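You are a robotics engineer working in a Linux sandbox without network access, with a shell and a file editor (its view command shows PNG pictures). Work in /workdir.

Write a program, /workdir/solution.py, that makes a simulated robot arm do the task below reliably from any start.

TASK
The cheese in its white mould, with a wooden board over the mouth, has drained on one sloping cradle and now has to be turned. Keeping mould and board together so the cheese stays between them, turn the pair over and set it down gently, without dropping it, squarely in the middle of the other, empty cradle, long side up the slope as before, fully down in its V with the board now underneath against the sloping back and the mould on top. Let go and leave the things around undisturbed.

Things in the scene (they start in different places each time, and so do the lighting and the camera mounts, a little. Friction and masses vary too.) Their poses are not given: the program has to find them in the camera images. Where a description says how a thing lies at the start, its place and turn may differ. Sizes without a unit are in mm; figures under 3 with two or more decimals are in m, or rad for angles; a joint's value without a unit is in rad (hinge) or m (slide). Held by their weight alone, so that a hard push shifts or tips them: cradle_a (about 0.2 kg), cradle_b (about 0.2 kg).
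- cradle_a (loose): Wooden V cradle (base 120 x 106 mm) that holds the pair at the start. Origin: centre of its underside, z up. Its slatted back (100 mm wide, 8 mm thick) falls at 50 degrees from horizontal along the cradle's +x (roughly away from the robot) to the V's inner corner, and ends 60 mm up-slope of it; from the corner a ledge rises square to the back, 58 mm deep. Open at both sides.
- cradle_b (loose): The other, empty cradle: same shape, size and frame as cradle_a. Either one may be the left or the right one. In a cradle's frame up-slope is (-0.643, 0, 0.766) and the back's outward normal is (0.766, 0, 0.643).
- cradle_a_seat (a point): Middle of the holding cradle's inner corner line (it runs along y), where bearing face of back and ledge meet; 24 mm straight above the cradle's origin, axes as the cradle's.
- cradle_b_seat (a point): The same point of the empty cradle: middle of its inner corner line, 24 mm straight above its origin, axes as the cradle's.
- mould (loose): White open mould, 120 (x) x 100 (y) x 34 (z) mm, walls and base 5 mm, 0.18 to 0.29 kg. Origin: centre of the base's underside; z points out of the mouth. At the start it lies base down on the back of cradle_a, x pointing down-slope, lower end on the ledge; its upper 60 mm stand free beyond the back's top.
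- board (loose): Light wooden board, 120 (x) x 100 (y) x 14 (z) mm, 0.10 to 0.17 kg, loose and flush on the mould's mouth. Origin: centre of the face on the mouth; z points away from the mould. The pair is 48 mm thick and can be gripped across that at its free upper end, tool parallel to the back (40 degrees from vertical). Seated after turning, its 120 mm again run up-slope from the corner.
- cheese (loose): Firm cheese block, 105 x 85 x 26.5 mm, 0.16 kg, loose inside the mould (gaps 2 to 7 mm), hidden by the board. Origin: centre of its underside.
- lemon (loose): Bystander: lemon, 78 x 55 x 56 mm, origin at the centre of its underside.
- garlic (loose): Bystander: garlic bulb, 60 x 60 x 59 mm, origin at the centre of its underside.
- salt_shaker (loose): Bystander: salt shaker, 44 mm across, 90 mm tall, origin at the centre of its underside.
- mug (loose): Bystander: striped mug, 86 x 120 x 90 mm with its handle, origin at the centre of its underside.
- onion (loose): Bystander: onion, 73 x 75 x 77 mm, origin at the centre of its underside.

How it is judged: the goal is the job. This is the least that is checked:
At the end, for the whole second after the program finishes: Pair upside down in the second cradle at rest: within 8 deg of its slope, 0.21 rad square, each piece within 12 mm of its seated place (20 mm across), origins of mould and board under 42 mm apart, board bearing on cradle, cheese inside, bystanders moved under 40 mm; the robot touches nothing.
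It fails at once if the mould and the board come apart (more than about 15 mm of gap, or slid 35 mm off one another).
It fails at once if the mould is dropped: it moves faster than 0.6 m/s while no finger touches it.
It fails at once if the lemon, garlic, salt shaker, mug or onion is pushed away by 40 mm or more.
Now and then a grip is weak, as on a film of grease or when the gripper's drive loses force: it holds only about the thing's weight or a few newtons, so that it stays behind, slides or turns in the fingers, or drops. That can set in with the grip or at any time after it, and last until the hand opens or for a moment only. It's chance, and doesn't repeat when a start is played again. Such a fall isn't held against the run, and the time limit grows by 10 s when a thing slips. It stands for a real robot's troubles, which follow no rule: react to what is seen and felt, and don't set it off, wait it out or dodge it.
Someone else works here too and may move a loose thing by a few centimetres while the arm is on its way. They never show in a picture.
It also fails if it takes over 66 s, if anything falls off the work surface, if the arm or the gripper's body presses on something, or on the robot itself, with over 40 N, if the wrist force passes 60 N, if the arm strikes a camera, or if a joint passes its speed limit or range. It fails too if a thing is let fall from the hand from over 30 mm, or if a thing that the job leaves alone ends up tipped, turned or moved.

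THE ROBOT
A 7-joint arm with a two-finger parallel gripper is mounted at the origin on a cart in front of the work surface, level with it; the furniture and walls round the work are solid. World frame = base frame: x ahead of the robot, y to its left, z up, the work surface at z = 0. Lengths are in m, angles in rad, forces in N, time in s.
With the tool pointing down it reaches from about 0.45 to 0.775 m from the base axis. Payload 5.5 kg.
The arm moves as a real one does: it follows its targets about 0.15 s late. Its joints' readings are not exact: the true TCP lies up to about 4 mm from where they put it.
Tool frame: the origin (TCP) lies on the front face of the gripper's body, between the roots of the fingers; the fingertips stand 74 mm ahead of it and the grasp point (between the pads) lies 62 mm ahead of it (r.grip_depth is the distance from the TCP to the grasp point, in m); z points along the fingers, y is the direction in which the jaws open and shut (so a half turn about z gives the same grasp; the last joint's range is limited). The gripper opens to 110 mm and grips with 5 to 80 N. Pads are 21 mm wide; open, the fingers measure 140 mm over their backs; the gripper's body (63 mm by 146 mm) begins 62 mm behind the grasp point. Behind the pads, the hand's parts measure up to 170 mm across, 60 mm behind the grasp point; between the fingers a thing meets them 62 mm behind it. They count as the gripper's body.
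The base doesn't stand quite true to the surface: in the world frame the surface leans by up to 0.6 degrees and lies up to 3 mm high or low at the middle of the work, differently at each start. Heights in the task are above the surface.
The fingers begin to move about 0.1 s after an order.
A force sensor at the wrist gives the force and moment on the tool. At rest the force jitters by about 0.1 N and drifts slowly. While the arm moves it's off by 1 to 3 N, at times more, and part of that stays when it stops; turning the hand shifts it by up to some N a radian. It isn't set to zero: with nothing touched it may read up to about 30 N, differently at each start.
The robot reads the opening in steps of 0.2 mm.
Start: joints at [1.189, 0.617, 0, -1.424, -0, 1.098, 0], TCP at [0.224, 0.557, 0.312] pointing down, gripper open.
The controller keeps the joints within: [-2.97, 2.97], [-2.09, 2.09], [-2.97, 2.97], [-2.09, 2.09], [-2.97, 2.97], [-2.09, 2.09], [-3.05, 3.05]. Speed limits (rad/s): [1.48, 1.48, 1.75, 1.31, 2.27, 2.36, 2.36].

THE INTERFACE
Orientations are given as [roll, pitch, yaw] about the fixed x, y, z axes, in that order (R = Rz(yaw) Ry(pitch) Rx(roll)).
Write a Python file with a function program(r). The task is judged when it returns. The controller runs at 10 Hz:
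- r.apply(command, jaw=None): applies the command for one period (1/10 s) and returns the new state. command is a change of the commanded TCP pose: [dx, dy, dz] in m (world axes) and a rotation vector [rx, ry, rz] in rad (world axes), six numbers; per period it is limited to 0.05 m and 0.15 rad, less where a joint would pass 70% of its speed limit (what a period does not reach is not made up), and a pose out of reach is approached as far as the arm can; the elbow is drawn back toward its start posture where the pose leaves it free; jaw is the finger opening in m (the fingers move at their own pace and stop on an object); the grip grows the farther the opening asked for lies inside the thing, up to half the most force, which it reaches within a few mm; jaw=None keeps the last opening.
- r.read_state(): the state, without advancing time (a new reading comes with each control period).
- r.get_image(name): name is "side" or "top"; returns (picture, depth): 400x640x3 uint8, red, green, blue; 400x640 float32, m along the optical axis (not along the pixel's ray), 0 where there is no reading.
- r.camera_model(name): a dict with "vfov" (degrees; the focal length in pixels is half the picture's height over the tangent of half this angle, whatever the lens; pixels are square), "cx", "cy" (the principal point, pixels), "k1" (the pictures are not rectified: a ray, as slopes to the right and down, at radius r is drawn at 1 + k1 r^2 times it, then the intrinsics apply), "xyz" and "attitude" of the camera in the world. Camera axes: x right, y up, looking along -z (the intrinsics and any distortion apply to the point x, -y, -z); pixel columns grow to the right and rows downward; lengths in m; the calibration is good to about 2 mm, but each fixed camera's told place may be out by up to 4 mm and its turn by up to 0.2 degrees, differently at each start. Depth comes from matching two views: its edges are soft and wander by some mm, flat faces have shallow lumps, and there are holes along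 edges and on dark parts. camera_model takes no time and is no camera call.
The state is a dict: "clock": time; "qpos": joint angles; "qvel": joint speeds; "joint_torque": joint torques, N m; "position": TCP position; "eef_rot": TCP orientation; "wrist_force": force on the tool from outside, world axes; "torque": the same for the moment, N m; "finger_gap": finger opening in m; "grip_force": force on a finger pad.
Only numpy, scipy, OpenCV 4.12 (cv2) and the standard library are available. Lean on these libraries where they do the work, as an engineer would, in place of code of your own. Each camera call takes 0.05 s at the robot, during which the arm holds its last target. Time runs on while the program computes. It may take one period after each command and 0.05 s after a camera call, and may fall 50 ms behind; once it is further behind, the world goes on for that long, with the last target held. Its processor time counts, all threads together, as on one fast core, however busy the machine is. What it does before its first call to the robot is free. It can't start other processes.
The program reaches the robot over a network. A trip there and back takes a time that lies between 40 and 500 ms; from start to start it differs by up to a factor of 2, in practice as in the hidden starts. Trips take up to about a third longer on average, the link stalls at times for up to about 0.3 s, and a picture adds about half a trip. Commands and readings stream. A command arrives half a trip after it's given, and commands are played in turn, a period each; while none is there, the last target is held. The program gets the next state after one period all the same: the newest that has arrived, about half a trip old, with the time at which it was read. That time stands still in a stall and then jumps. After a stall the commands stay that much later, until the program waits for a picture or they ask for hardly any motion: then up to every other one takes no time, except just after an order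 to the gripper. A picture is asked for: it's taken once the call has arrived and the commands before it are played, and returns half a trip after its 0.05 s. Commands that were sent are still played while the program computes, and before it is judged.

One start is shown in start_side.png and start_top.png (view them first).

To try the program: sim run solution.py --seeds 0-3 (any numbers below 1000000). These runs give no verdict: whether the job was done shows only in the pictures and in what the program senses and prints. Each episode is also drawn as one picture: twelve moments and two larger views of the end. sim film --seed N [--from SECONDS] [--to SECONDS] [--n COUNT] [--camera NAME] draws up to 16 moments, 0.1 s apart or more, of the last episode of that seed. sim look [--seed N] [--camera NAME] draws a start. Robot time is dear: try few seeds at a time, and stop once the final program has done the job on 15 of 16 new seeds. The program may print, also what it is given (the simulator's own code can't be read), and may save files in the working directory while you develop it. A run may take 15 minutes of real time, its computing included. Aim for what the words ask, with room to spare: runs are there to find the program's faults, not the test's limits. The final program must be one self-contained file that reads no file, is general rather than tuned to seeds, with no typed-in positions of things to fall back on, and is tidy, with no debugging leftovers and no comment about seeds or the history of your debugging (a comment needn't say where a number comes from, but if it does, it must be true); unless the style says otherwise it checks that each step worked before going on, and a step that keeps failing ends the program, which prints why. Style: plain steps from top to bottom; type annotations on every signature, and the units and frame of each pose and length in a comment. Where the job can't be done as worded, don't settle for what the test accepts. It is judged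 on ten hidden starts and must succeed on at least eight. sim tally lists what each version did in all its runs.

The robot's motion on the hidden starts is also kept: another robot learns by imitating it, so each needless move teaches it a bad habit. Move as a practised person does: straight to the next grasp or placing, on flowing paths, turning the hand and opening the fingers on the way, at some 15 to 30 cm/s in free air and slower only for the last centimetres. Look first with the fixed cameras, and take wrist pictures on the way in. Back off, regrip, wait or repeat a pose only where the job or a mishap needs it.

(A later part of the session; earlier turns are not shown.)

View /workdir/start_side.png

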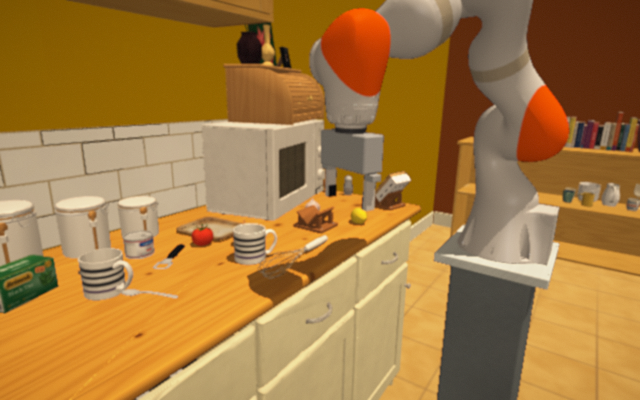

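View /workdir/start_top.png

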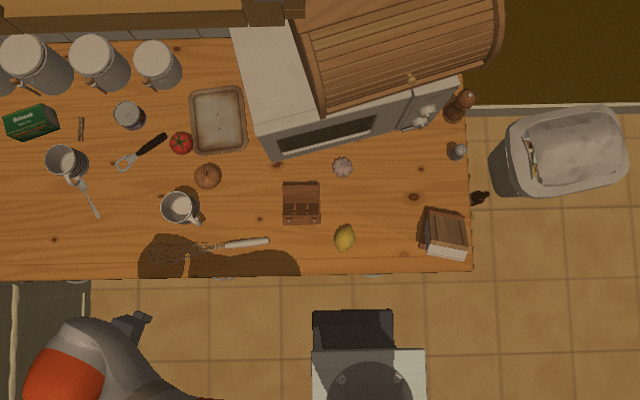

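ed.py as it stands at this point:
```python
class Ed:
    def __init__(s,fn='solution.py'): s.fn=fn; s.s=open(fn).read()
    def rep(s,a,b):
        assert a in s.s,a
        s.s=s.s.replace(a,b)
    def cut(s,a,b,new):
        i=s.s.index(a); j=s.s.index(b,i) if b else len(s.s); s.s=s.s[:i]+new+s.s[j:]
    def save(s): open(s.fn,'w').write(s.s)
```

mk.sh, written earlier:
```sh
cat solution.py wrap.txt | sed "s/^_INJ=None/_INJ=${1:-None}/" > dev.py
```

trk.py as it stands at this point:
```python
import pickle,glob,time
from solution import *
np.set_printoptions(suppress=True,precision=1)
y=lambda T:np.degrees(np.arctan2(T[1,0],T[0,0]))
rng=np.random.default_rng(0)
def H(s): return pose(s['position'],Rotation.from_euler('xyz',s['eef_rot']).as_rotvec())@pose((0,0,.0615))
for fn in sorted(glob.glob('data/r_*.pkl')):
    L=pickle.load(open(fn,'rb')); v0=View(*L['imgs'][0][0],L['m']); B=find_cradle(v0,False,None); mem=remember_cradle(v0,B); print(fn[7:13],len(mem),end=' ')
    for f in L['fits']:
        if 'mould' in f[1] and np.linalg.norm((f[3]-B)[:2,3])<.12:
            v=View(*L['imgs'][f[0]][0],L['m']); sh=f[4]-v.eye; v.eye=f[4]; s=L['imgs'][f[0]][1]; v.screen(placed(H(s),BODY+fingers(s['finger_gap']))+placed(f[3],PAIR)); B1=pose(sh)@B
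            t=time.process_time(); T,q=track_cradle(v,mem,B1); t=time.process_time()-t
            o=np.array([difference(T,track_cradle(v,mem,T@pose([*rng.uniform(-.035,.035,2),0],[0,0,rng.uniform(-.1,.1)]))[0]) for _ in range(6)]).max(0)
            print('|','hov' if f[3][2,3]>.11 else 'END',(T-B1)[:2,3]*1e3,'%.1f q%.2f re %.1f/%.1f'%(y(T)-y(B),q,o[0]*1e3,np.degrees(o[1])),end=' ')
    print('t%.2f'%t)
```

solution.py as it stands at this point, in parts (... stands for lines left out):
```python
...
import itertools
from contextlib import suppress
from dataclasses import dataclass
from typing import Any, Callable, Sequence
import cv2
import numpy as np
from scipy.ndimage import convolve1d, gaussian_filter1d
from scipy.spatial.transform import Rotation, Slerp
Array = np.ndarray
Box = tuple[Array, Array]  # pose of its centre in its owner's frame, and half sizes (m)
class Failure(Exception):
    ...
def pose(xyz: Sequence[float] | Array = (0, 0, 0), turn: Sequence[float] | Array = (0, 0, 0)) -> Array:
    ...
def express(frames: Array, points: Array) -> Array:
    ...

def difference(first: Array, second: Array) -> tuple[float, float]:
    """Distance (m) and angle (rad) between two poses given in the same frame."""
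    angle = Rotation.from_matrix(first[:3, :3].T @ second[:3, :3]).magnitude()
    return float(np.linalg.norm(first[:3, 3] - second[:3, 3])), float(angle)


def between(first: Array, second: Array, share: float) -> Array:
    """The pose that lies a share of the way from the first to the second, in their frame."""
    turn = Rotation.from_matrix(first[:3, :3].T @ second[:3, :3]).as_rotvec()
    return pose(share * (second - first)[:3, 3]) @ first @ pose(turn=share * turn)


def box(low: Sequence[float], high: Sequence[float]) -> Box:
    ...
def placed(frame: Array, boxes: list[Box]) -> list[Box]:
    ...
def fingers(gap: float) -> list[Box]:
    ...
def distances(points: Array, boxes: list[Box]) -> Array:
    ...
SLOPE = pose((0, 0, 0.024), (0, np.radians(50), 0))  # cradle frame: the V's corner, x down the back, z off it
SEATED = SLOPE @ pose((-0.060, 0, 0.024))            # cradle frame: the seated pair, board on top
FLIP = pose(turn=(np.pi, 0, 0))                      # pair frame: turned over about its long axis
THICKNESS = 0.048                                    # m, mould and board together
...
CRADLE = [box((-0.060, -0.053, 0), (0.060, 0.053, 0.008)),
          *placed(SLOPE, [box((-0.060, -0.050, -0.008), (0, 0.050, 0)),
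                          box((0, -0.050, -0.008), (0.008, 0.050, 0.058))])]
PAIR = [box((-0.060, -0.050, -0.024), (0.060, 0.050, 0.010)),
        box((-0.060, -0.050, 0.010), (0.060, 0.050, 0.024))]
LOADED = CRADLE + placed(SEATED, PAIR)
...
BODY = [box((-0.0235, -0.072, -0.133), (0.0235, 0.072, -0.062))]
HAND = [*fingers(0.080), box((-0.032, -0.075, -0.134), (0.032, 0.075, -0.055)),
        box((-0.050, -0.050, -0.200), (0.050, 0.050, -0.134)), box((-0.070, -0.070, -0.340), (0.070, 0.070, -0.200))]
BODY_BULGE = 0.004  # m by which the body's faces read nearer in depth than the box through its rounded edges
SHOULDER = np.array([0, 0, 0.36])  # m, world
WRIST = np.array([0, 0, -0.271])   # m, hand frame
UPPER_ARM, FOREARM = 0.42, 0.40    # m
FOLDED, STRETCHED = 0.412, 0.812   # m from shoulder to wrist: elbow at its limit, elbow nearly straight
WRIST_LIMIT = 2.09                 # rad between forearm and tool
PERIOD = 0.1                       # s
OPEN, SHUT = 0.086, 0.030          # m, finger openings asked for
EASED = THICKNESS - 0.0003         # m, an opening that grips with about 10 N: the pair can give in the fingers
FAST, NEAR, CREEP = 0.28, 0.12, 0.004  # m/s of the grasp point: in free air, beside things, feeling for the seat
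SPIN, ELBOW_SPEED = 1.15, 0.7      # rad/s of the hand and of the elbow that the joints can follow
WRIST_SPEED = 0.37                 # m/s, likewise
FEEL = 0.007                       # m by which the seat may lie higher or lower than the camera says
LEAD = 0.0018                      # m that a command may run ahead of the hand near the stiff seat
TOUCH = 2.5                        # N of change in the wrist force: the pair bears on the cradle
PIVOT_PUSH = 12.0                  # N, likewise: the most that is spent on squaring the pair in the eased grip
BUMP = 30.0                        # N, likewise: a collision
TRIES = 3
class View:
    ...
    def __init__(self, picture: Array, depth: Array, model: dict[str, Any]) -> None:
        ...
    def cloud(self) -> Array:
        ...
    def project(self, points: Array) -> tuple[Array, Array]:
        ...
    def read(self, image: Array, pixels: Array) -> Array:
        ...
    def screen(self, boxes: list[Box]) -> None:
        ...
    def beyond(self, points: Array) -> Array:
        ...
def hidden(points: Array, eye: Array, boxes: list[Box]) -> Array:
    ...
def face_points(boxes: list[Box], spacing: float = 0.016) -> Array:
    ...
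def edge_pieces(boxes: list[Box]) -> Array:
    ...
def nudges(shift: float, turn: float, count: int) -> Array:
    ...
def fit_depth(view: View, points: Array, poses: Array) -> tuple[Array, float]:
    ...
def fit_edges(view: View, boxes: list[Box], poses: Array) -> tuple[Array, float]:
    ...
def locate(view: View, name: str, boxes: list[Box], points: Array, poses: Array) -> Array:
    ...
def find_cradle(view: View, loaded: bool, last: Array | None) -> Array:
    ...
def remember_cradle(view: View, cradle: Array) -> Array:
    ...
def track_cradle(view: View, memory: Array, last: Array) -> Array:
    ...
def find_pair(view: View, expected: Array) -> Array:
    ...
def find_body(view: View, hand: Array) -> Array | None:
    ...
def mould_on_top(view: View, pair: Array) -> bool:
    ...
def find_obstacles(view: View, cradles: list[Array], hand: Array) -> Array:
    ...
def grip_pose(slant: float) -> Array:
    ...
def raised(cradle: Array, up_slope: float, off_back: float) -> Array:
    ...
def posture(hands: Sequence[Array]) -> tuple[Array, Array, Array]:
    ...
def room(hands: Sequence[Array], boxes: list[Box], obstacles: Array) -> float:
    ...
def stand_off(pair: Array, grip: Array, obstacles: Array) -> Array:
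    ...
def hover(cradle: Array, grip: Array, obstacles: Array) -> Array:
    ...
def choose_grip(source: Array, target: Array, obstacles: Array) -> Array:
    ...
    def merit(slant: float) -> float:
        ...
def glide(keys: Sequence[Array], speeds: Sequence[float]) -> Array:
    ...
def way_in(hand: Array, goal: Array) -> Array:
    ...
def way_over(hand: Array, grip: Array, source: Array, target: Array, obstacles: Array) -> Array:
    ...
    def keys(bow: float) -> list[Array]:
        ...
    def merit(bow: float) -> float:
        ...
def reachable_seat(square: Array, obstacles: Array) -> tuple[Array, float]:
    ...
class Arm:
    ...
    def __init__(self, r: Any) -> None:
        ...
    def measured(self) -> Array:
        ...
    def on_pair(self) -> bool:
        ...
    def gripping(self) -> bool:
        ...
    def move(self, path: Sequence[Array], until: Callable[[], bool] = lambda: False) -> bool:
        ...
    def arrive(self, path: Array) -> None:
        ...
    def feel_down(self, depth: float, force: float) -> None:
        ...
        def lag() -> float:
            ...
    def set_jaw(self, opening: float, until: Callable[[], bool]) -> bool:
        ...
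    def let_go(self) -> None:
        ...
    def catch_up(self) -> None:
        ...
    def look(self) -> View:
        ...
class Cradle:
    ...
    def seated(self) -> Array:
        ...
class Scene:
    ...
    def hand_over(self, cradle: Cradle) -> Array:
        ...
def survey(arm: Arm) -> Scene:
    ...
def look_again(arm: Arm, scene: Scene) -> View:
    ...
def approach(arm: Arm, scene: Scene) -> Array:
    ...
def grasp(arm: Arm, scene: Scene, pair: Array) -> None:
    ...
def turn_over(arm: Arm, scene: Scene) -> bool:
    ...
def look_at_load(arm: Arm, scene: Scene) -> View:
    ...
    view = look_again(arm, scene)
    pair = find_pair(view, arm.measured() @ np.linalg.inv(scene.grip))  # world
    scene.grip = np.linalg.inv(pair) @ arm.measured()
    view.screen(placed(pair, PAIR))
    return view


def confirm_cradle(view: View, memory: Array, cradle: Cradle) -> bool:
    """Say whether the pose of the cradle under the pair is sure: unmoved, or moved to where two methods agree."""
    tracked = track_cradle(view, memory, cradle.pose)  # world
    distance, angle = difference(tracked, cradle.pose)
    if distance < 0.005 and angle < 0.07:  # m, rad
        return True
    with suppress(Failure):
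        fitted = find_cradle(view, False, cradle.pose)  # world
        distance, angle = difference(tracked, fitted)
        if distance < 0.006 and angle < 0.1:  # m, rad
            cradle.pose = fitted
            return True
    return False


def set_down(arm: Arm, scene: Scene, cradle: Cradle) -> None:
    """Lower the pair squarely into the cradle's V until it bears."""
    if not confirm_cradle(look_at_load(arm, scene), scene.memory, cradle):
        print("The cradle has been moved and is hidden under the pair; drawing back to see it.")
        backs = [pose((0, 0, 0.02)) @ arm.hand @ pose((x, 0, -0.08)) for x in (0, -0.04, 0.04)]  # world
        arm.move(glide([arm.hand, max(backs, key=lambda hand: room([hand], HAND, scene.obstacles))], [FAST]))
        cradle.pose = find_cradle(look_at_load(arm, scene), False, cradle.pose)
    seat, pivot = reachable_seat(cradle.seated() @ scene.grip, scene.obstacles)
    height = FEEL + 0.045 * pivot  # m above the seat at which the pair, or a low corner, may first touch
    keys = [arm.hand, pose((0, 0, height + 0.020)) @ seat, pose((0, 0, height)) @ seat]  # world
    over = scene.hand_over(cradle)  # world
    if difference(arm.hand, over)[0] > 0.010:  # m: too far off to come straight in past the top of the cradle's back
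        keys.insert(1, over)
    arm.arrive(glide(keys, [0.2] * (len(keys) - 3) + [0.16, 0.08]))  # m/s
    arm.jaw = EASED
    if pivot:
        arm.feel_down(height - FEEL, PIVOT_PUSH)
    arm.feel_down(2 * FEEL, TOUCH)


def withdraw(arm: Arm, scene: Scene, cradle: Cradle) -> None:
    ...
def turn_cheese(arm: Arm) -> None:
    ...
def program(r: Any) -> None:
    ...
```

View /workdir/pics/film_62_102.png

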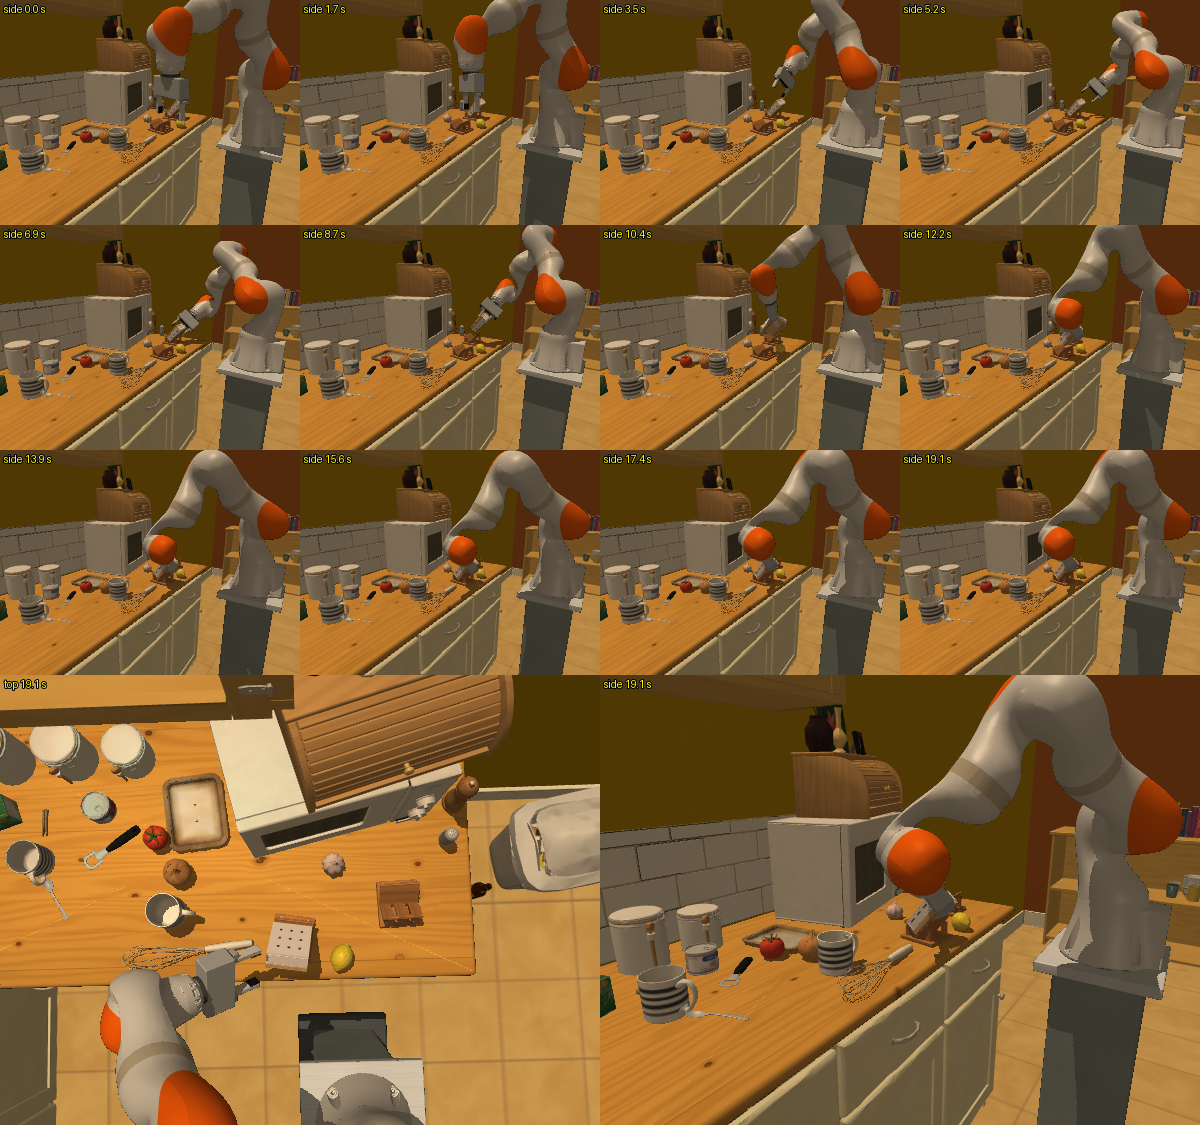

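```bash
cd /workdir; sim run solution.py --seeds 104-107
```

```text
seed 104: ran (16.72 s, 0.63 s of it while the program computed)
  peaks (forces smoothed over 0.04 s; joint_speed as a share of its limit): {'wrist_N': 10.69, 'joint_speed': 0.54}
  printed:
    Turned and seated, 2.0 mm and 0.7 degrees from true.
seed 105: ran (18.57 s, 0.66 s of it while the program computed)
  peaks (forces smoothed over 0.04 s; joint_speed as a share of its limit): {'wrist_N': 16.07, 'joint_speed': 0.57}; upsets: ['cradle_b was moved 29 mm at 8.8 s']
  printed:
    Turned and seated, 2.5 mm and 0.1 degrees from true.
seed 106: ran (17.18 s, 0.66 s of it while the program computed)
  peaks (forces smoothed over 0.04 s; joint_speed as a share of its limit): {'wrist_N': 8.2, 'joint_speed': 0.51}
  printed:
    Turned and seated, 0.8 mm and 0.2 degrees from true.
seed 107: ran (17.67 s, 0.64 s of it while the program computed)
  peaks (forces smoothed over 0.04 s; joint_speed as a share of its limit): {'wrist_N': 17.34, 'joint_speed': 0.54}
  printed:
    Turned and seated, 1.7 mm and 0.0 degrees from true.
seed 104 drawn, picture: /workdir/pics/film_66_104.png
seed 105 drawn, picture: /workdir/pics/film_66_105.png
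seed 106 drawn, picture: /workdir/pics/film_66_106.png
seed 107 drawn, picture: /workdir/pics/film_66_107.png
4 run
```

```bash
cd /workdir; sim run solution.py --seeds 108-111
```

```text
seed 108: ran (20.72 s, 0.76 s of it while the program computed)
  peaks (forces smoothed over 0.04 s; joint_speed as a share of its limit): {'wrist_N': 20.75, 'joint_speed': 0.49}; upsets: ['cradle_b was moved 27 mm at 8.4 s']
  printed:
    The cradle has been moved and is hidden under the pair; drawing back to see it.
    Turned and seated, 4.0 mm and 0.2 degrees from true.
seed 109: ran (17.77 s, 0.57 s of it while the program computed)
  peaks (forces smoothed over 0.04 s; joint_speed as a share of its limit): {'wrist_N': 5.87, 'joint_speed': 0.52}
  printed:
    Turned and seated, 2.8 mm and 0.5 degrees from true.
seed 110: ran (17.03 s, 0.63 s of it while the program computed)
  peaks (forces smoothed over 0.04 s; joint_speed as a share of its limit): {'wrist_N': 8.4, 'joint_speed': 0.54}
  printed:
    Turned and seated, 2.9 mm and 0.6 degrees from true.
seed 111: ran (20.64 s, 0.77 s of it while the program computed)
  peaks (forces smoothed over 0.04 s; joint_speed as a share of its limit): {'wrist_N': 19.55, 'joint_speed': 0.61}
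  printed:
    The cradle has been moved and is hidden under the pair; drawing back to see it.
    Turned and seated, 0.9 mm and 0.2 degrees from true.
seed 108 drawn, picture: /workdir/pics/film_70_108.png
seed 109 drawn, picture: /workdir/pics/film_70_109.png
seed 110 drawn, picture: /workdir/pics/film_70_110.png
seed 111 drawn, picture: /workdir/pics/film_70_111.png
4 run
```

```bash
cd /workdir; f(){ sh mk.sh "$1"; sim run dev.py --seeds $2 | grep -v -e printed -e drawn; }
f None 111; cat lg.py
```

View /workdir/pics/film_70_111.png

```text
seed 111: ran (20.78 s, 0.78 s of it while the program computed)
  peaks (forces smoothed over 0.04 s; joint_speed as a share of its limit): {'wrist_N': 15.32, 'joint_speed': 0.61}
    id 452726
    t0.5 cradle with th [477.1 141.4   0. ] yaw -16.2 d0.20 e2.32 cam [0. 0.] 0.00
    t0.6 empty cradle [ 572.1 -136.     0. ] yaw 18.7 d0.31 e1.69 cam [0. 0.] 0.00
    t3.4 cradle with th [478.2 141.9   0. ] yaw -16.5 d0.22 e2.26 cam [1.  0.5] 3.05
    t3.4 empty cradle [ 573.3 -135.7    0. ] yaw 18.7 d0.32 e1.71 cam [1.  0.5] 3.05
    t3.4 mould and boar [458.8 147.7  85.6] yaw -16.3 d0.17 e2.61 cam [1.  0.5] 3.05
    t9.3 mould and boar [ 518.5 -155.7  149.2] yaw 19.2 d0.41 e2.64 cam [0.3 0.6] 2.83
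    t9.5 empty cradle [ 572.6 -135.6    4.6] yaw 19.0 d0.48 e1.76 cam [0.3 0.6] 2.83
    The cradle has been moved and is hidden under the pair; drawing back to see it.
    t11.1 mould and boar [ 506.6 -223.8  208.5] yaw 18.6 d0.40 e2.59 cam [ 0.8 -0. ] 2.77
    t11.2 empty cradle [ 572.9 -135.9    6.4] yaw 18.5 d0.31 e1.68 cam [ 0.8 -0. ] 2.77
    t19.3 mould and boar [ 553.  -141.4   92.6] yaw 18.3 d0.27 e2.65 cam [0.1 1.5] 2.62
    Turned and seated, 0.7 mm and 0.3 degrees from true.
1 run
import pickle,sys,numpy as np,cv2
from solution import *
from vis import draw
np.set_printoptions(suppress=True,linewidth=200,precision=1)
L=pickle.load(open('data/r_%s.pkl'%sys.argv[1],'rb'))
if len(sys.argv)>2:
    p=L['steps'][0][2]['position'].copy()
    for c,j,s,n in L['steps']:
        p=p+c[:3]
        if float(sys.argv[2])<=s['clock']<=float(sys.argv[3]): print('%.2f'%s['clock'],n,'cmd',p*1e3,'pos',s['position']*1e3,'F',s['wrist_force'],'M',s['torque']*100,'jaw',j,'%.1f %.1f'%(s['finger_gap']*1e3,s['grip_force']))
T=[]
for i,name,b,X,eye,scr in L['fits']:
    if name=='body' or i==0: continue
    v=View(*L['imgs'][i][0],L['m']); v.eye=eye; v.mask=scr; v.picture=L["imgs"][i][0][0]; pc=edge_pieces(b); w=express(X,pc)
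    T.append(draw(v,X,pc[~(hidden(w,v.eye,placed(X,b))|(v.read(v.mask,v.project(w)[0])>0)|(v.beyond(w)<-.035)).any(1)],4,50))
while len(T)%4: T.append(T[0]*0)
if T: cv2.imwrite('a.png',np.vstack([np.hstack(T[i:i+4]) for i in range(0,len(T),4)]))
```

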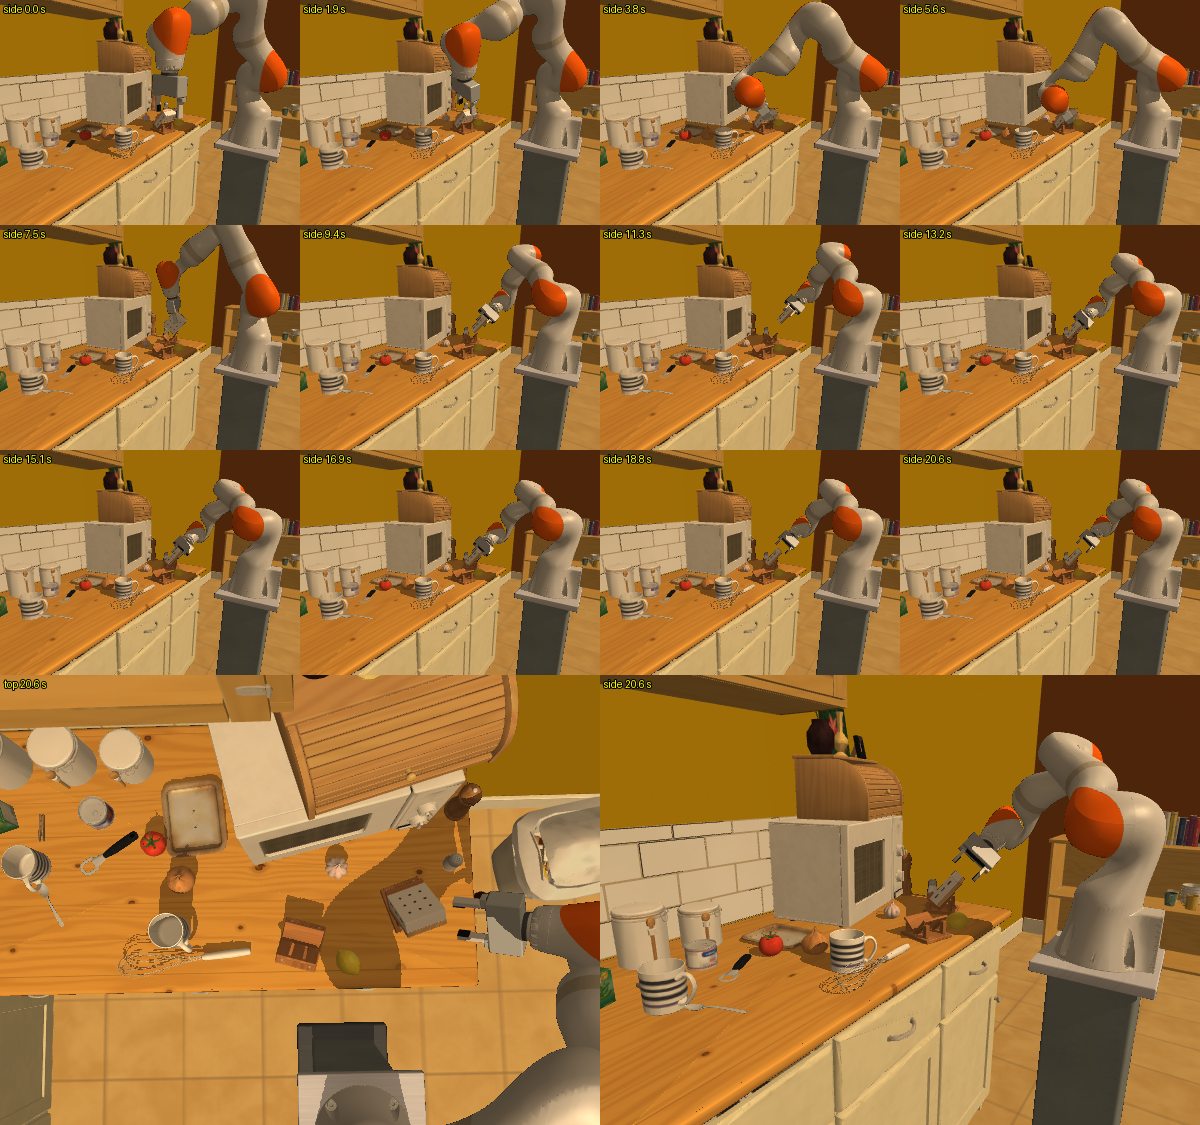

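```bash
cd /workdir; python3 lg.py 452726 11.5 18.5 | cut -c1-150; ls data | wc -l; cat chk.py | head -40
```

```text
11.56 4 cmd [ 484.6 -266.   246.3] pos [ 481.1 -284.2  260.4] F [ 5.2 -7.  -4.8] M [-212.7   56.7    5.1] jaw 0.03 47.9 40.0
11.65 4 cmd [ 486.7 -254.7  237.2] pos [ 481.2 -283.6  260. ] F [ 4.8 -7.3 -4.4] M [-212.5   56.5    6.1] jaw 0.03 47.9 40.0
11.73 4 cmd [ 489.8 -242.2  226.7] pos [ 481.5 -282.3  258.9] F [ 5.2 -7.7 -4.5] M [-211.3   56.4    6.4] jaw 0.03 47.9 40.0
11.83 4 cmd [ 494.1 -230.2  215.6] pos [ 482.2 -278.7  256. ] F [ 5.2 -8.1 -4.1] M [-211.3   57.     5.7] jaw 0.03 47.9 40.0
11.90 4 cmd [ 499.8 -220.5  204.7] pos [ 482.9 -274.8  252.9] F [ 5.1 -8.2 -4.5] M [-211.1   56.4    5.8] jaw 0.03 47.9 40.0
12.02 4 cmd [ 506.6 -213.1  194.2] pos [ 484.8 -265.1  245.1] F [ 5.4 -8.2 -4.3] M [-212.9   56.2    6.7] jaw 0.03 47.9 40.0
12.17 4 cmd [ 513.7 -208.2  184.2] pos [ 488.6 -248.3  231.3] F [ 4.8 -4.9 -5. ] M [-209.6   58.1    9.2] jaw 0.03 47.9 40.0
12.26 4 cmd [ 519.9 -205.3  174.9] pos [ 492.  -237.4  221.5] F [ 5.1 -5.  -4.9] M [-209.9   59.    11. ] jaw 0.03 47.9 40.0
12.37 4 cmd [ 524.5 -203.7  166.7] pos [ 497.4 -226.   209.8] F [ 4.4 -5.  -4.9] M [-209.5   58.2    9.8] jaw 0.03 47.9 40.0
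12.43 4 cmd [ 527.1 -202.8  160. ] pos [ 500.9 -220.8  203.6] F [ 4.9 -6.1 -4.9] M [-211.3   58.8    9.4] jaw 0.03 47.9 40.0
12.57 4 cmd [ 528.1 -202.5  155.3] pos [ 510.8 -210.9  188.2] F [ 5.4 -6.4 -5.7] M [-209.6   56.2    5.4] jaw 0.03 47.9 40.0
12.67 4 cmd [ 528.3 -202.4  152.3] pos [ 516.6 -207.3  179.5] F [ 5.6 -5.4 -4.8] M [-212.3   55.     3.7] jaw 0.03 47.9 40.0
12.76 4 cmd [ 528.3 -202.4  150.8] pos [ 521.4 -205.1  171.5] F [ 5.7 -6.3 -5.9] M [-214.1   55.     2.9] jaw 0.03 47.9 40.0
12.88 4 cmd [ 528.3 -202.4  150.3] pos [ 525.5 -203.4  163. ] F [ 5.1 -7.2 -5.1] M [-215.9   55.4    2.7] jaw 0.03 47.9 40.0
12.95 4 cmd [ 528.3 -202.4  150.3] pos [ 526.9 -203.   158.7] F [ 6.4 -6.9 -5.3] M [-215.9   55.9    4. ] jaw 0.0477 47.9 40.0
13.06 4 cmd [ 528.3 -202.4  150.3] pos [ 527.9 -202.6  154.2] F [ 5.5 -6.2 -5.4] M [-216.6   57.6    4.8] jaw 0.0477 47.9 40.0
13.16 4 cmd [ 528.3 -202.4  150.3] pos [ 528.2 -202.5  151.8] F [ 4.9 -6.  -5. ] M [-216.2   57.7    5.5] jaw 0.0477 47.9 40.0
13.27 4 cmd [ 528.3 -202.4  150. ] pos [ 528.2 -202.5  150.6] F [ 5.5 -6.1 -4.7] M [-214.8   57.6    6.6] jaw 0.0477 47.9 40.0
13.31 4 cmd [ 528.3 -202.4  149.6] pos [ 528.2 -202.5  150.3] F [ 5.4 -6.3 -4.9] M [-213.9   58.     6.9] jaw 0.0477 47.9 40.0
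13.47 4 cmd [ 528.3 -202.4  149.2] pos [ 528.3 -202.5  150.1] F [ 5.2 -6.3 -4.9] M [-213.2   57.3    7. ] jaw 0.0477 47.9 12.2
13.52 4 cmd [ 528.3 -202.4  148.8] pos [ 528.3 -202.5  150.1] F [ 5.1 -6.2 -4.8] M [-213.7   57.4    7.4] jaw 0.0477 47.9 12.2
13.62 4 cmd [ 528.3 -202.4  148.4] pos [ 528.3 -202.5  150. ] F [ 5.3 -6.2 -4.8] M [-212.6   57.6    6.1] jaw 0.0477 47.9 12.2
13.74 4 cmd [ 528.3 -202.4  148.2] pos [ 528.3 -202.5  149.7] F [ 5.5 -6.3 -5.1] M [-214.1   57.7    6.3] jaw 0.0477 47.9 12.2
13.83 4 cmd [ 528.3 -202.4  147.9] pos [ 528.3 -202.5  149.3] F [ 5.5 -6.  -5. ] M [-213.6   58.     6.1] jaw 0.0477 47.9 12.2
13.90 4 cmd [ 528.3 -202.4  147.5] pos [ 528.3 -202.5  149.1] F [ 5.3 -6.1 -4.7] M [-211.9   56.8    7.3] jaw 0.0477 47.9 12.2
14.06 4 cmd [ 528.3 -202.4  147.3] pos [ 528.3 -202.5  148.4] F [ 5.3 -6.1 -4.9] M [-212.5   58.2    6.4] jaw 0.0477 47.9 12.2
14.16 4 cmd [ 528.3 -202.4  146.9] pos [ 528.3 -202.5  148.1] F [ 4.9 -6.2 -5. ] M [-212.5   57.5    6.2] jaw 0.0477 47.9 12.2
14.26 4 cmd [ 528.3 -202.4  146.5] pos [ 528.3 -202.5  147.9] F [ 4.9 -6.4 -5.1] M [-213.2   57.8    6.3] jaw 0.0477 47.9 12.2
14.38 4 cmd [ 528.3 -202.4  146.1] pos [ 528.3 -202.5  147.5] F [ 5.1 -6.2 -5. ] M [-213.    56.7    6. ] jaw 0.0477 47.9 12.2
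14.47 4 cmd [ 528.3 -202.4  145.7] pos [ 528.3 -202.5  147.2] F [ 5.1 -6.1 -4.8] M [-213.7   57.8    6. ] jaw 0.0477 47.9 12.2
14.57 4 cmd [ 528.3 -202.4  145.4] pos [ 528.3 -202.5  146.9] F [ 5.2 -6.3 -4.8] M [-212.8   57.4    5.9] jaw 0.0477 47.9 12.2
14.66 4 cmd [ 528.3 -202.4  145. ] pos [ 528.3 -202.5  146.5] F [ 5.3 -6.2 -4.8] M [-212.1   57.9    6.8] jaw 0.0477 47.9 12.2
14.77 4 cmd [ 528.3 -202.4  144.7] pos [ 528.3 -202.5  146.1] F [ 5.  -6.2 -5. ] M [-212.7   58.     6.5] jaw 0.0477 47.9 12.2
14.84 4 cmd [ 528.3 -202.4  144.3] pos [ 528.3 -202.5  145.8] F [ 5.6 -6.2 -4.8] M [-213.2   58.     7. ] jaw 0.0477 47.9 12.2
14.97 4 cmd [ 528.3 -202.4  144. ] pos [ 528.3 -202.5  145.3] F [ 5.4 -6.4 -5. ] M [-212.6   57.6    6.6] jaw 0.0477 47.9 12.2
15.03 4 cmd [ 528.3 -202.4  143.6] pos [ 528.3 -202.5  145.2] F [ 5.6 -6.3 -4.9] M [-213.4   57.8    6.2] jaw 0.0477 47.9 12.2
15.07 4 cmd [ 528.3 -202.4  143.3] pos [ 528.3 -202.5  145. ] F [ 5.6 -6.6 -4.8] M [-212.7   57.8    6.4] jaw 0.0477 47.9 12.2
15.25 4 cmd [ 528.3 -202.4  143.2] pos [ 528.3 -202.5  144.4] F [ 5.5 -6.5 -4.7] M [-212.9   58.     6.7] jaw 0.0477 47.9 12.2
15.34 4 cmd [ 528.3 -202.4  142.8] pos [ 528.3 -202.5  144.1] F [ 5.3 -6.4 -4.8] M [-212.8   57.5    6.1] jaw 0.0477 47.9 12.2
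15.43 4 cmd [ 528.3 -202.4  142.4] pos [ 528.3 -202.5  143.8] F [ 5.4 -6.7 -4.6] M [-212.7   57.1    7. ] jaw 0.0477 47.9 12.2
15.56 4 cmd [ 528.3 -202.4  142. ] pos [ 528.3 -202.5  143.5] F [ 5.1 -6.6 -4.9] M [-212.8   57.6    5.8] jaw 0.0477 47.9 12.2
15.67 4 cmd [ 528.3 -202.4  141.6] pos [ 528.3 -202.5  143.2] F [ 5.  -6.7 -4.9] M [-213.2   57.7    6.2] jaw 0.0477 47.9 12.2
15.77 4 cmd [ 528.3 -202.4  141.4] pos [ 528.3 -202.5  143. ] F [ 5.4 -6.7 -4.6] M [-212.5   57.2    7.1] jaw 0.0477 47.9 12.2
15.84 4 cmd [ 528.3 -202.4  141.2] pos [ 528.3 -202.5  142.7] F [ 5.  -6.7 -4.6] M [-213.1   57.     6.2] jaw 0.0477 47.9 12.2
15.92 4 cmd [ 528.3 -202.4  140.9] pos [ 528.3 -202.5  142.5] F [ 5.2 -6.4 -4.7] M [-213.6   56.3    5.8] jaw 0.0477 47.9 12.2
16.02 4 cmd [ 528.3 -202.4  140.7] pos [ 528.3 -202.5  142. ] F [ 5.3 -6.4 -5. ] M [-212.4   57.7    6. ] jaw 0.0477 47.9 12.2
16.17 4 cmd [ 528.3 -202.4  140.3] pos [ 528.3 -202.5  141.5] F [ 5.4 -6.1 -4.4] M [-201.1   45.5    0.3] jaw 0.0477 47.9 12.2
16.23 4 cmd [ 528.3 -202.4  139.9] pos [ 528.3 -202.5  141.4] F [ 5.5 -6.2 -4.3] M [-199.4   47.1    0.9] jaw 0.0477 47.9 12.2
16.38 4 cmd [ 528.3 -202.4  139.5] pos [ 528.3 -202.5  141. ] F [ 5.8 -6.2 -4. ] M [-186.3   43.2   -7.1] jaw 0.0477 47.9 12.2
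16.47 4 cmd [ 528.3 -202.4  139.2] pos [ 528.3 -202.5  140.8] F [ 5.6 -6.4 -4. ] M [-186.2   42.    -7.1] jaw 0.0477 47.9 12.2
16.57 4 cmd [ 528.3 -202.4  139. ] pos [ 528.3 -202.5  140.5] F [ 5.7 -6.3 -3.9] M [-186.    42.3   -7.4] jaw 0.0477 47.9 12.2
16.67 4 cmd [ 528.3 -202.4  138.7] pos [ 528.3 -202.5  140.2] F [ 5.7 -6.  -4.1] M [-186.9   42.4   -6.7] jaw 0.0477 47.9 12.2
16.77 4 cmd [ 528.3 -202.4  138.4] pos [ 528.3 -202.5  139.8] F [ 5.9 -6.2 -4. ] M [-186.8   42.5   -7.8] jaw 0.0477 47.9 12.2
16.87 4 cmd [ 528.3 -202.4  138. ] pos [ 528.3 -202.4  139.5] F [ 5.8 -6.  -1.7] M [-149.1   30.8   -8.8] jaw 0.0477 47.9 12.2
16.96 4 cmd [ 528.3 -202.4  139.5] pos [ 528.4 -202.4  139.4] F [ 4.8 -5.9  2.2] M [-95.4  20.4   6.3] jaw 0.0477 47.9 12.2
17.07 4 cmd [ 528.3 -202.4  139.5] pos [ 528.4 -202.3  139.3] F [ 4.2 -5.5  5.9] M [-45.6  11.4  18.2] jaw 0.086 47.9 12.2
17.14 4 cmd [ 528.3 -202.4  139.5] pos [ 528.4 -202.3  139.2] F [ 3.7 -4.9  8.4] M [-3.4  7.4 29.4] jaw 0.086 47.9 12.1
17.27 4 cmd [ 528.3 -202.4  139.5] pos [ 528.4 -202.1  139. ] F [ 2.9 -5.2 13.8] M [85.4 -1.  47.3] jaw 0.086 47.9 12.2
17.36 4 cmd [ 528.3 -202.4  139.5] pos [ 528.4 -202.1  139. ] F [ 2.6 -4.9 13.6] M [84.2  4.7 53.2] jaw 0.086 47.9 12.0
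17.46 4 cmd [ 528.3 -202.4  139.5] pos [ 528.4 -202.2  139.2] F [ 4.8 -4.3  1.3] M [-95.4  24.6  18. ] jaw 0.086 47.9 11.8
17.54 4 cmd [ 528.3 -202.4  139.5] pos [ 528.4 -202.4  139.3] F [ 5.  -6.5  0. ] M [-119.3   30.6    6.1] jaw 0.086 67.8 0.0
17.67 4 cmd [ 528.1 -203.5  140.1] pos [ 528.3 -202.4  139.5] F [ 5.  -6.3  0.4] M [-119.4   30.4    6.4] jaw 0.086 84.6 0.0
17.77 4 cmd [ 527.5 -206.7  142.1] pos [ 528.3 -202.4  139.5] F [ 5.1 -6.4  0. ] M [-119.1   30.3    6.7] jaw 0.086 85.8 0.0
17.87 4 cmd [ 526.2 -213.1  146. ] pos [ 528.3 -202.4  139.5] F [ 5.1 -6.4  0. ] M [-120.2   31.2    6.3] jaw 0.086 86.0 0.0
17.96 4 cmd [ 524.2 -222.7  151.8] pos [ 528.3 -202.4  139.5] F [ 5.1 -6.5  0.1] M [-119.5   30.3    5.8] jaw 0.086 86.0 0.0
18.02 4 cmd [ 521.7 -235.5  159.6] pos [ 528.3 -202.4  139.5] F [ 5.  -6.4 -0. ] M [-118.5   30.9    5.8] jaw 0.086 86.0 0.0
18.17 4 cmd [ 518.8 -249.4  168. ] pos [ 528.1 -203.5  140.2] F [ 5.1 -6.2 -0.1] M [-119.1   31.1    7.6] jaw 0.086 86.0 0.0
18.25 4 cmd [ 516.3 -262.2  175.8] pos [ 527.7 -205.6  141.5] F [ 4.9 -5.7 -0.5] M [-120.1   30.6    5.3] jaw 0.086 86.0 0.0
18.33 4 cmd [ 514.3 -271.8  181.6] pos [ 526.9 -209.6  143.9] F [ 4.9 -5.2  0.1] M [-120.3   30.9    5.4] jaw 0.086 86.0 0.0
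18.45 4 cmd [ 513.  -278.2  185.5] pos [ 525.1 -218.7  149.4] F [ 5.4 -5.5  0.4] M [-119.8   30.1    6.5] jaw 0.086 86.0 0.0
46
from solution import *
import pickle,glob,solution,time
y=lambda T:np.degrees(np.arctan2(T[1,0],T[0,0]))
fd=solution.fit_depth;fe=solution.fit_edges; L=[];E=[]
def f(*a):
    o=fd(*a); L.append(o); return o
def g(*a):
    o=fe(*a); E.append(o); return o
solution.fit_depth=f;solution.fit_edges=g
rng=np.random.default_rng(1)
for fn,A0,B0 in pickle.load(open('data/poses.pk','rb')):
    d=pickle.load(open(fn,'rb')); v=View(*d['top'][0],d['top_m']); print(fn[5:14],end=' ')
    for l,X in ((True,A0),(False,B0)):
        t=time.process_time();T=find_cradle(v,l,None); C=L[-1][0];t=time.process_time()-t
        print('d',((T-X)[:2,3]*1e3).round(0),round(y(T)-y(X),1),'coarse',((C-T)[:2,3]*1e3).round(0),round(y(C)-y(T)),round(L[-1][1],2),round(E[-1][1],2),end=' ')
        o=np.array([difference(T,find_cradle(v,l,T@pose([*rng.uniform(-.04,.04,2),0],[0,0,rng.uniform(-.3,.3)]))) for _ in range(8)])
        print('re %.1f %.1f t%.2f'%(o[:,0].max()*1e3,np.degrees(o[:,1].max()),t),end=' | ')
    print()
```

```bash
cd /workdir; python3 - <<'E'
from ed import Ed
e=Ed()
e.cut("def confirm_cradle","def set_down",'''def confirm_cradle(view: View, memory: Array, cradle: Cradle) -> bool:
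    """Say whether the half hidden cradle's pose is sure: two of its last pose, its looks and its shape agree."""
    tracked = track_cradle(view, memory, cradle.pose)  # world
    if agree(tracked, cradle.pose, 0.005, 0.07):
        return True
    with suppress(Failure):
        fitted = find_cradle(view, False, cradle.pose)  # world
        if agree(fitted, tracked, 0.006, 0.1):
            cradle.pose = fitted
            return True
        return agree(fitted, cradle.pose, 0.004, 0.05)  # then only its looks have changed, as in the arm's shadow
    return False


''')
e.rep('''def between(first''','''def agree(first: Array, second: Array, distance: float, angle: float) -> bool:
    """Whether two poses, given in the same frame, lie within a distance (m) and an angle (rad) of each other."""
    return bool(np.all(np.less(difference(first, second), (distance, angle))))


def between(first''')
e.rep("The cradle has been moved and is hidden under the pair;","The cradle seems to have been moved and is hidden under the pair;")
e.save()
E
awk 'length>120' solution.py
cat > cc.py <<'E'
from solution import *
import pickle,glob
for fn in sorted(glob.glob('data/r_*.pkl')):
    L=pickle.load(open(fn,'rb')); F=[f for f in L['fits'] if len(f)==6]
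    c1=[f for f in F if f[0]==1 and 'empty' in f[1]]; p2=[f for f in F if f[0]==2 and 'mould' in f[1]]; pl=[f for f in F if 'mould' in f[1]]
    if not(c1 and p2 and len(pl)>2): continue
    try:
        i,_,_,X,eye,m=p2[0]; v=View(*L['imgs'][2][0],L['m']); v.eye=eye; v.mask=m.copy(); v.screen(placed(X,PAIR))
        old=pose(eye-c1[0][4])@c1[0][3]; true=pl[-1][3]@np.linalg.inv(SEATED@FLIP)
        v1=View(*L['imgs'][1][0],L['m']); v1.eye=c1[0][4]; mem=remember_cradle(v1,c1[0][3])
        c=Cradle(old.copy(),FLIP); ok=confirm_cradle(v,mem,c)
        print(fn[7:13],'moved %.0f'%(1e3*np.linalg.norm((true-old)[:2,3])),ok,'err %.1f'%(1e3*np.linalg.norm((true-c.pose)[:2,3])))
    except Exception as x: print(fn,repr(x)[:60])
E
OMP_NUM_THREADS=1 python3 cc.py
```

```text
404091 moved 37 True err 4.2
415520 moved 1 True err 0.7
418211 moved 3 True err 2.7
418500 moved 4 True err 3.7
421802 moved 1 True err 1.1
422131 moved 3 True err 2.6
422955 moved 2 True err 1.7
425667 moved 12 True err 4.0
427678 moved 20 True err 4.3
428330 moved 20 True err 1.9
432336 moved 3 True err 3.3
440614 moved 4 True err 4.1
440623 moved 2 True err 1.6
441639 moved 4 True err 3.6
452726 moved 0 True err 0.4
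453740 moved 3 True err 3.3
456214 moved 6 True err 5.5
457779 moved 3 True err 3.0
```

```bash
cd /workdir; sim run solution.py --seeds 112-115 | grep -v -e drawn -e printed:
```

```text
seed 112: ran (16.37 s, 0.68 s of it while the program computed)
  peaks (forces smoothed over 0.04 s; joint_speed as a share of its limit): {'wrist_N': 7.14, 'joint_speed': 0.59}
    Turned and seated, 3.8 mm and 0.3 degrees from true.
seed 113: ran (17.6 s, 0.57 s of it while the program computed)
  peaks (forces smoothed over 0.04 s; joint_speed as a share of its limit): {'wrist_N': 14.75, 'joint_speed': 0.47}
    Turned and seated, 3.3 mm and 0.3 degrees from true.
seed 114: ran (18.52 s, 0.67 s of it while the program computed)
  peaks (forces smoothed over 0.04 s; joint_speed as a share of its limit): {'wrist_N': 7.34, 'joint_speed': 0.51}
    Turned and seated, 2.3 mm and 0.2 degrees from true.
seed 115: ran (20.05 s, 0.78 s of it while the program computed)
  peaks (forces smoothed over 0.04 s; joint_speed as a share of its limit): {'wrist_N': 12.53, 'joint_speed': 0.57}
    Turned and seated, 1.8 mm and 0.3 degrees from true.
4 run
```

```bash
cd /workdir; sim run solution.py --seeds 116-119 | grep -v -e drawn -e printed:
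```

```text
seed 116: ran (16.62 s, 0.57 s of it while the program computed)
  peaks (forces smoothed over 0.04 s; joint_speed as a share of its limit): {'wrist_N': 14.0, 'joint_speed': 0.5}
    Turned and seated, 4.7 mm and 0.5 degrees from true.
seed 117: ran (18.11 s, 0.7 s of it while the program computed)
  peaks (forces smoothed over 0.04 s; joint_speed as a share of its limit): {'wrist_N': 10.86, 'joint_speed': 0.56}; upsets: ['cradle_b was moved 29 mm at 7.9 s']
    Turned and seated, 2.3 mm and 1.0 degrees from true.
seed 118: ran (19.4 s, 0.63 s of it while the program computed)
  peaks (forces smoothed over 0.04 s; joint_speed as a share of its limit): {'wrist_N': 8.29, 'joint_speed': 0.51}; upsets: ['cradle_b was moved 15 mm at 2.9 s']
    Turned and seated, 2.0 mm and 0.0 degrees from true.
seed 119: ran (23.17 s, 0.84 s of it while the program computed)
  peaks (forces smoothed over 0.04 s; joint_speed as a share of its limit): {'wrist_N': 9.91, 'joint_speed': 0.59}; upsets: ['cradle_b was moved 27 mm at 9.3 s']
    The cradle seems to have been moved and is hidden under the pair; drawing back to see it.
    Turned and seated, 4.0 mm and 0.5 degrees from true.
4 run
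```

```bash
cd /workdir; sim run solution.py --seeds 120-123 | grep -v -e drawn -e printed:
```

```text
seed 120: ran (18.11 s, 0.8 s of it while the program computed)
  peaks (forces smoothed over 0.04 s; joint_speed as a share of its limit): {'wrist_N': 13.49, 'joint_speed': 0.48}
    Turned and seated, 1.0 mm and 0.4 degrees from true.
seed 121: ran (18.03 s, 0.54 s of it while the program computed)
  peaks (forces smoothed over 0.04 s; joint_speed as a share of its limit): {'wrist_N': 12.47, 'joint_speed': 0.53}; upsets: ['cradle_b was moved 15 mm at 10.4 s']
    Turned and seated, 2.2 mm and 0.5 degrees from true.
seed 122: ran (19.5 s, 0.71 s of it while the program computed)
  peaks (forces smoothed over 0.04 s; joint_speed as a share of its limit): {'wrist_N': 18.31, 'joint_speed': 0.45}; upsets: ['cradle_b was moved 25 mm at 8.7 s']
    The cradle seems to have been moved and is hidden under the pair; drawing back to see it.
    Turned and seated, 4.2 mm and 0.9 degrees from true.
seed 123: ran (18.82 s, 0.74 s of it while the program computed)
  peaks (forces smoothed over 0.04 s; joint_speed as a share of its limit): {'wrist_N': 8.02, 'joint_speed': 0.54}; upsets: ['cradle_b was moved 18 mm at 2.3 s']
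    Turned and seated, 1.4 mm and 0.5 degrees from true.
4 run
```

```bash
cd /workdir; sim run solution.py --seeds 124-127 | grep -v -e printed:; sim tally | tail -25; python3 - <<'E'
import cv2,glob,numpy as np
T=[]
for s in range(112,128):
    im=cv2.imread(sorted(glob.glob('pics/film_*_%d.png'%s))[-1]); t=cv2.resize(im[800:1030,130:520],None,fx=1.15,fy=1.15); cv2.putText(t,str(s),(5,20),0,.7,(255,255,255),2); T.append(t)
cv2.imwrite('a.png',np.vstack([np.hstack(T[i:i+4]) for i in range(0,16,4)]))
E
```

View /workdir/a.png

```text
seed 124: ran (17.22 s, 0.45 s of it while the program computed)
  peaks (forces smoothed over 0.04 s; joint_speed as a share of its limit): {'wrist_N': 9.61, 'joint_speed': 0.5}
    Turned and seated, 2.7 mm and 0.0 degrees from true.
seed 125: ran (19.87 s, 0.85 s of it while the program computed)
  peaks (forces smoothed over 0.04 s; joint_speed as a share of its limit): {'wrist_N': 17.25, 'joint_speed': 0.53}; upsets: ['cradle_b was moved 32 mm at 8.2 s']
    The cradle seems to have been moved and is hidden under the pair; drawing back to see it.
    Turned and seated, 3.7 mm and 0.0 degrees from true.
seed 126: ran (17.32 s, 0.69 s of it while the program computed)
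  peaks (forces smoothed over 0.04 s; joint_speed as a share of its limit): {'wrist_N': 22.81, 'joint_speed': 0.55}; upsets: ['cradle_b was moved 18 mm at 8.2 s']
    Turned and seated, 2.7 mm and 0.3 degrees from true.
seed 127: ran (19.16 s, 0.66 s of it while the program computed)
  peaks (forces smoothed over 0.04 s; joint_speed as a share of its limit): {'wrist_N': 18.61, 'joint_speed': 0.54}
    Turned and seated, 1.5 mm and 0.0 degrees from true.
seed 124 drawn, picture: /workdir/pics/film_87_124.png
seed 125 drawn, picture: /workdir/pics/film_87_125.png
seed 126 drawn, picture: /workdir/pics/film_87_126.png
seed 127 drawn, picture: /workdir/pics/film_87_127.png
4 run
versions 1-8: 38 runs
version 9, dev.py: 8 runs, on seeds 6-13; peak wrist force 18 N, highest fall 1 mm, largest shift of a thing to be left alone 5 mm
version 10, dev.py: 1 runs, on seeds 9; peak wrist force 12 N, highest fall 0 mm, largest shift of a thing to be left alone 4 mm
version 11, dev.py: 1 runs, on seeds 10; peak wrist force 6 N, highest fall 92 mm, largest shift of a thing to be left alone 2 mm
version 12, dev.py: 1 runs, on seeds 13; peak wrist force 12 N, highest fall 0 mm, largest shift of a thing to be left alone 4 mm
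version 13, dev.py: 1 runs, on seeds 14; peak wrist force 13 N, highest fall 0 mm, largest shift of a thing to be left alone 1 mm
version 14, dev.py: 1 runs, on seeds 15; peak wrist force 8 N, highest fall 0 mm, largest shift of a thing to be left alone 2 mm
version 15, dev.py: 3 runs, on seeds 15-17; peak wrist force 15 N, highest fall 0 mm, largest shift of a thing to be left alone 3 mm
version 16, dev.py: 1 runs, on seeds 18; peak wrist force 41 N, highest fall 1 mm, largest shift of a thing to be left alone 2 mm
version 17, dev.py: 1 runs, on seeds 18; peak wrist force 11 N, highest fall 1 mm, largest shift of a thing to be left alone 2 mm
version 18, dev.py: 3 runs, on seeds 2,9,111; peak wrist force 15 N, highest fall 1 mm, largest shift of a thing to be left alone 4 mm
version 19, solution.py: 12 runs, on seeds 100-111; peak wrist force 21 N, highest fall 1 mm, largest shift of a thing to be left alone 5 mm
version 20, solution.py as it stands: 16 runs, on seeds 112-127; peak wrist force 23 N, highest fall 1 mm, largest shift of a thing to be left alone 5 mm
```

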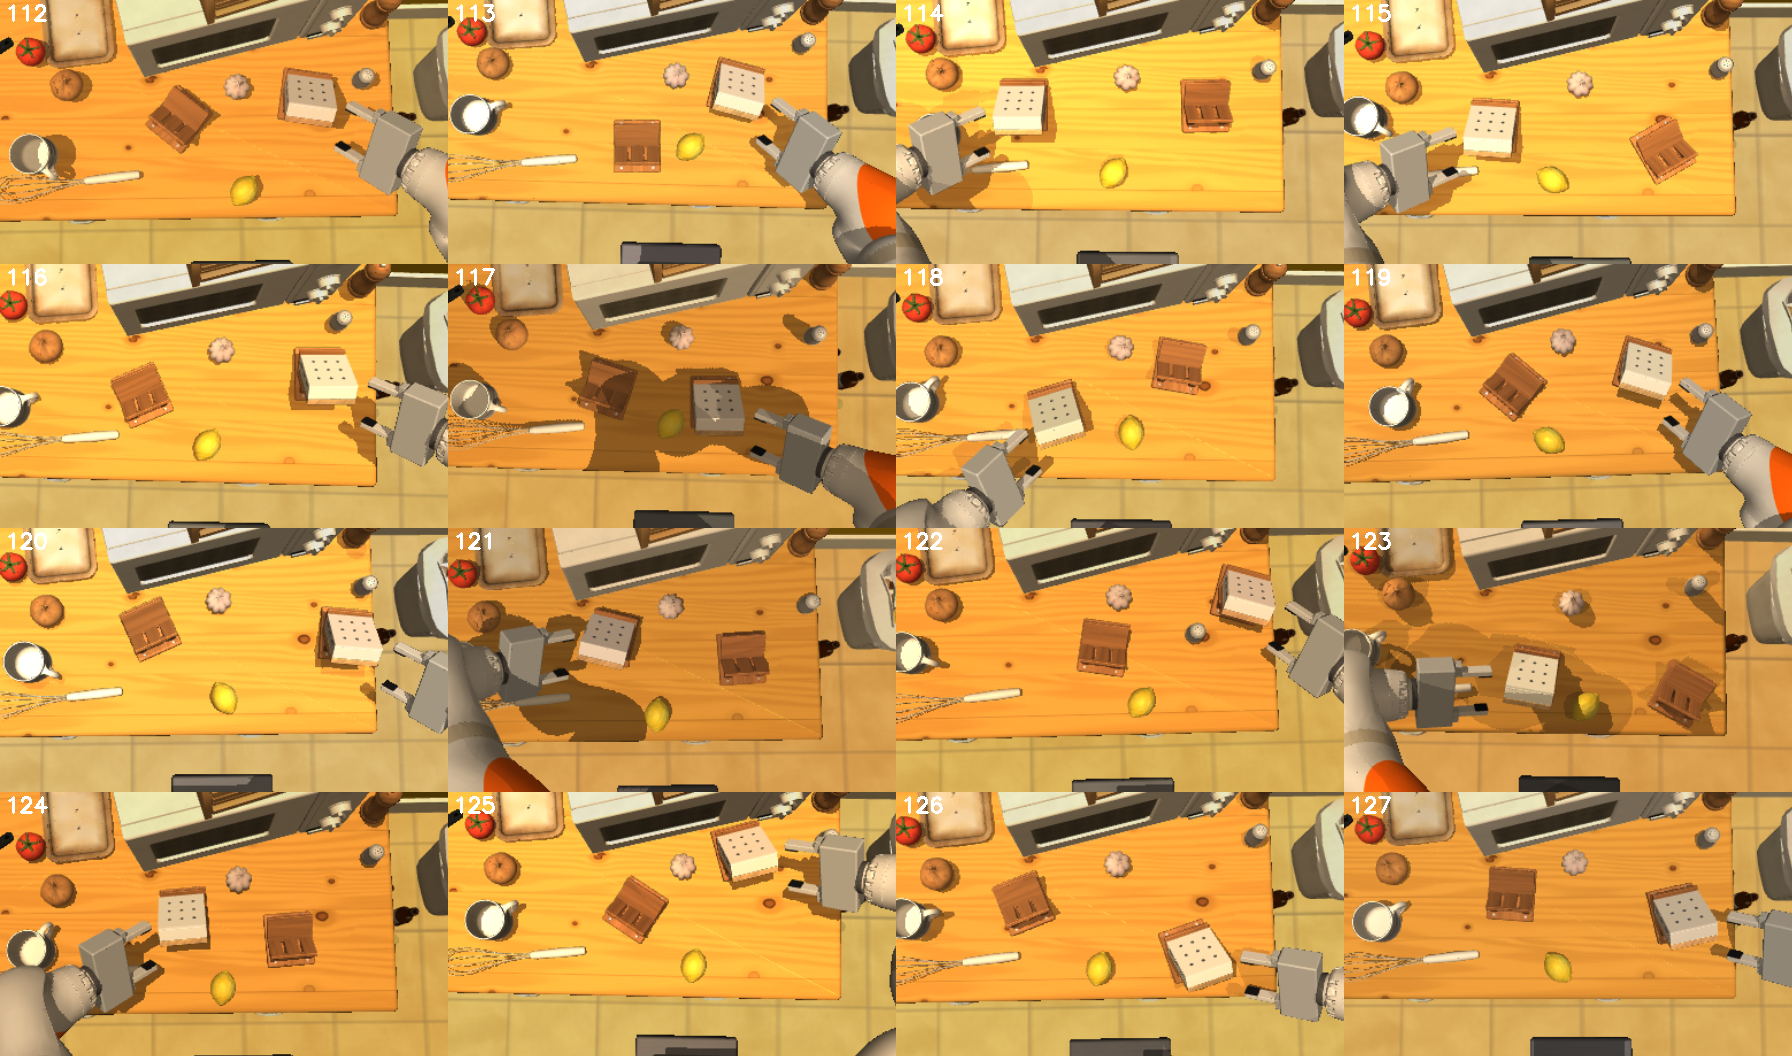

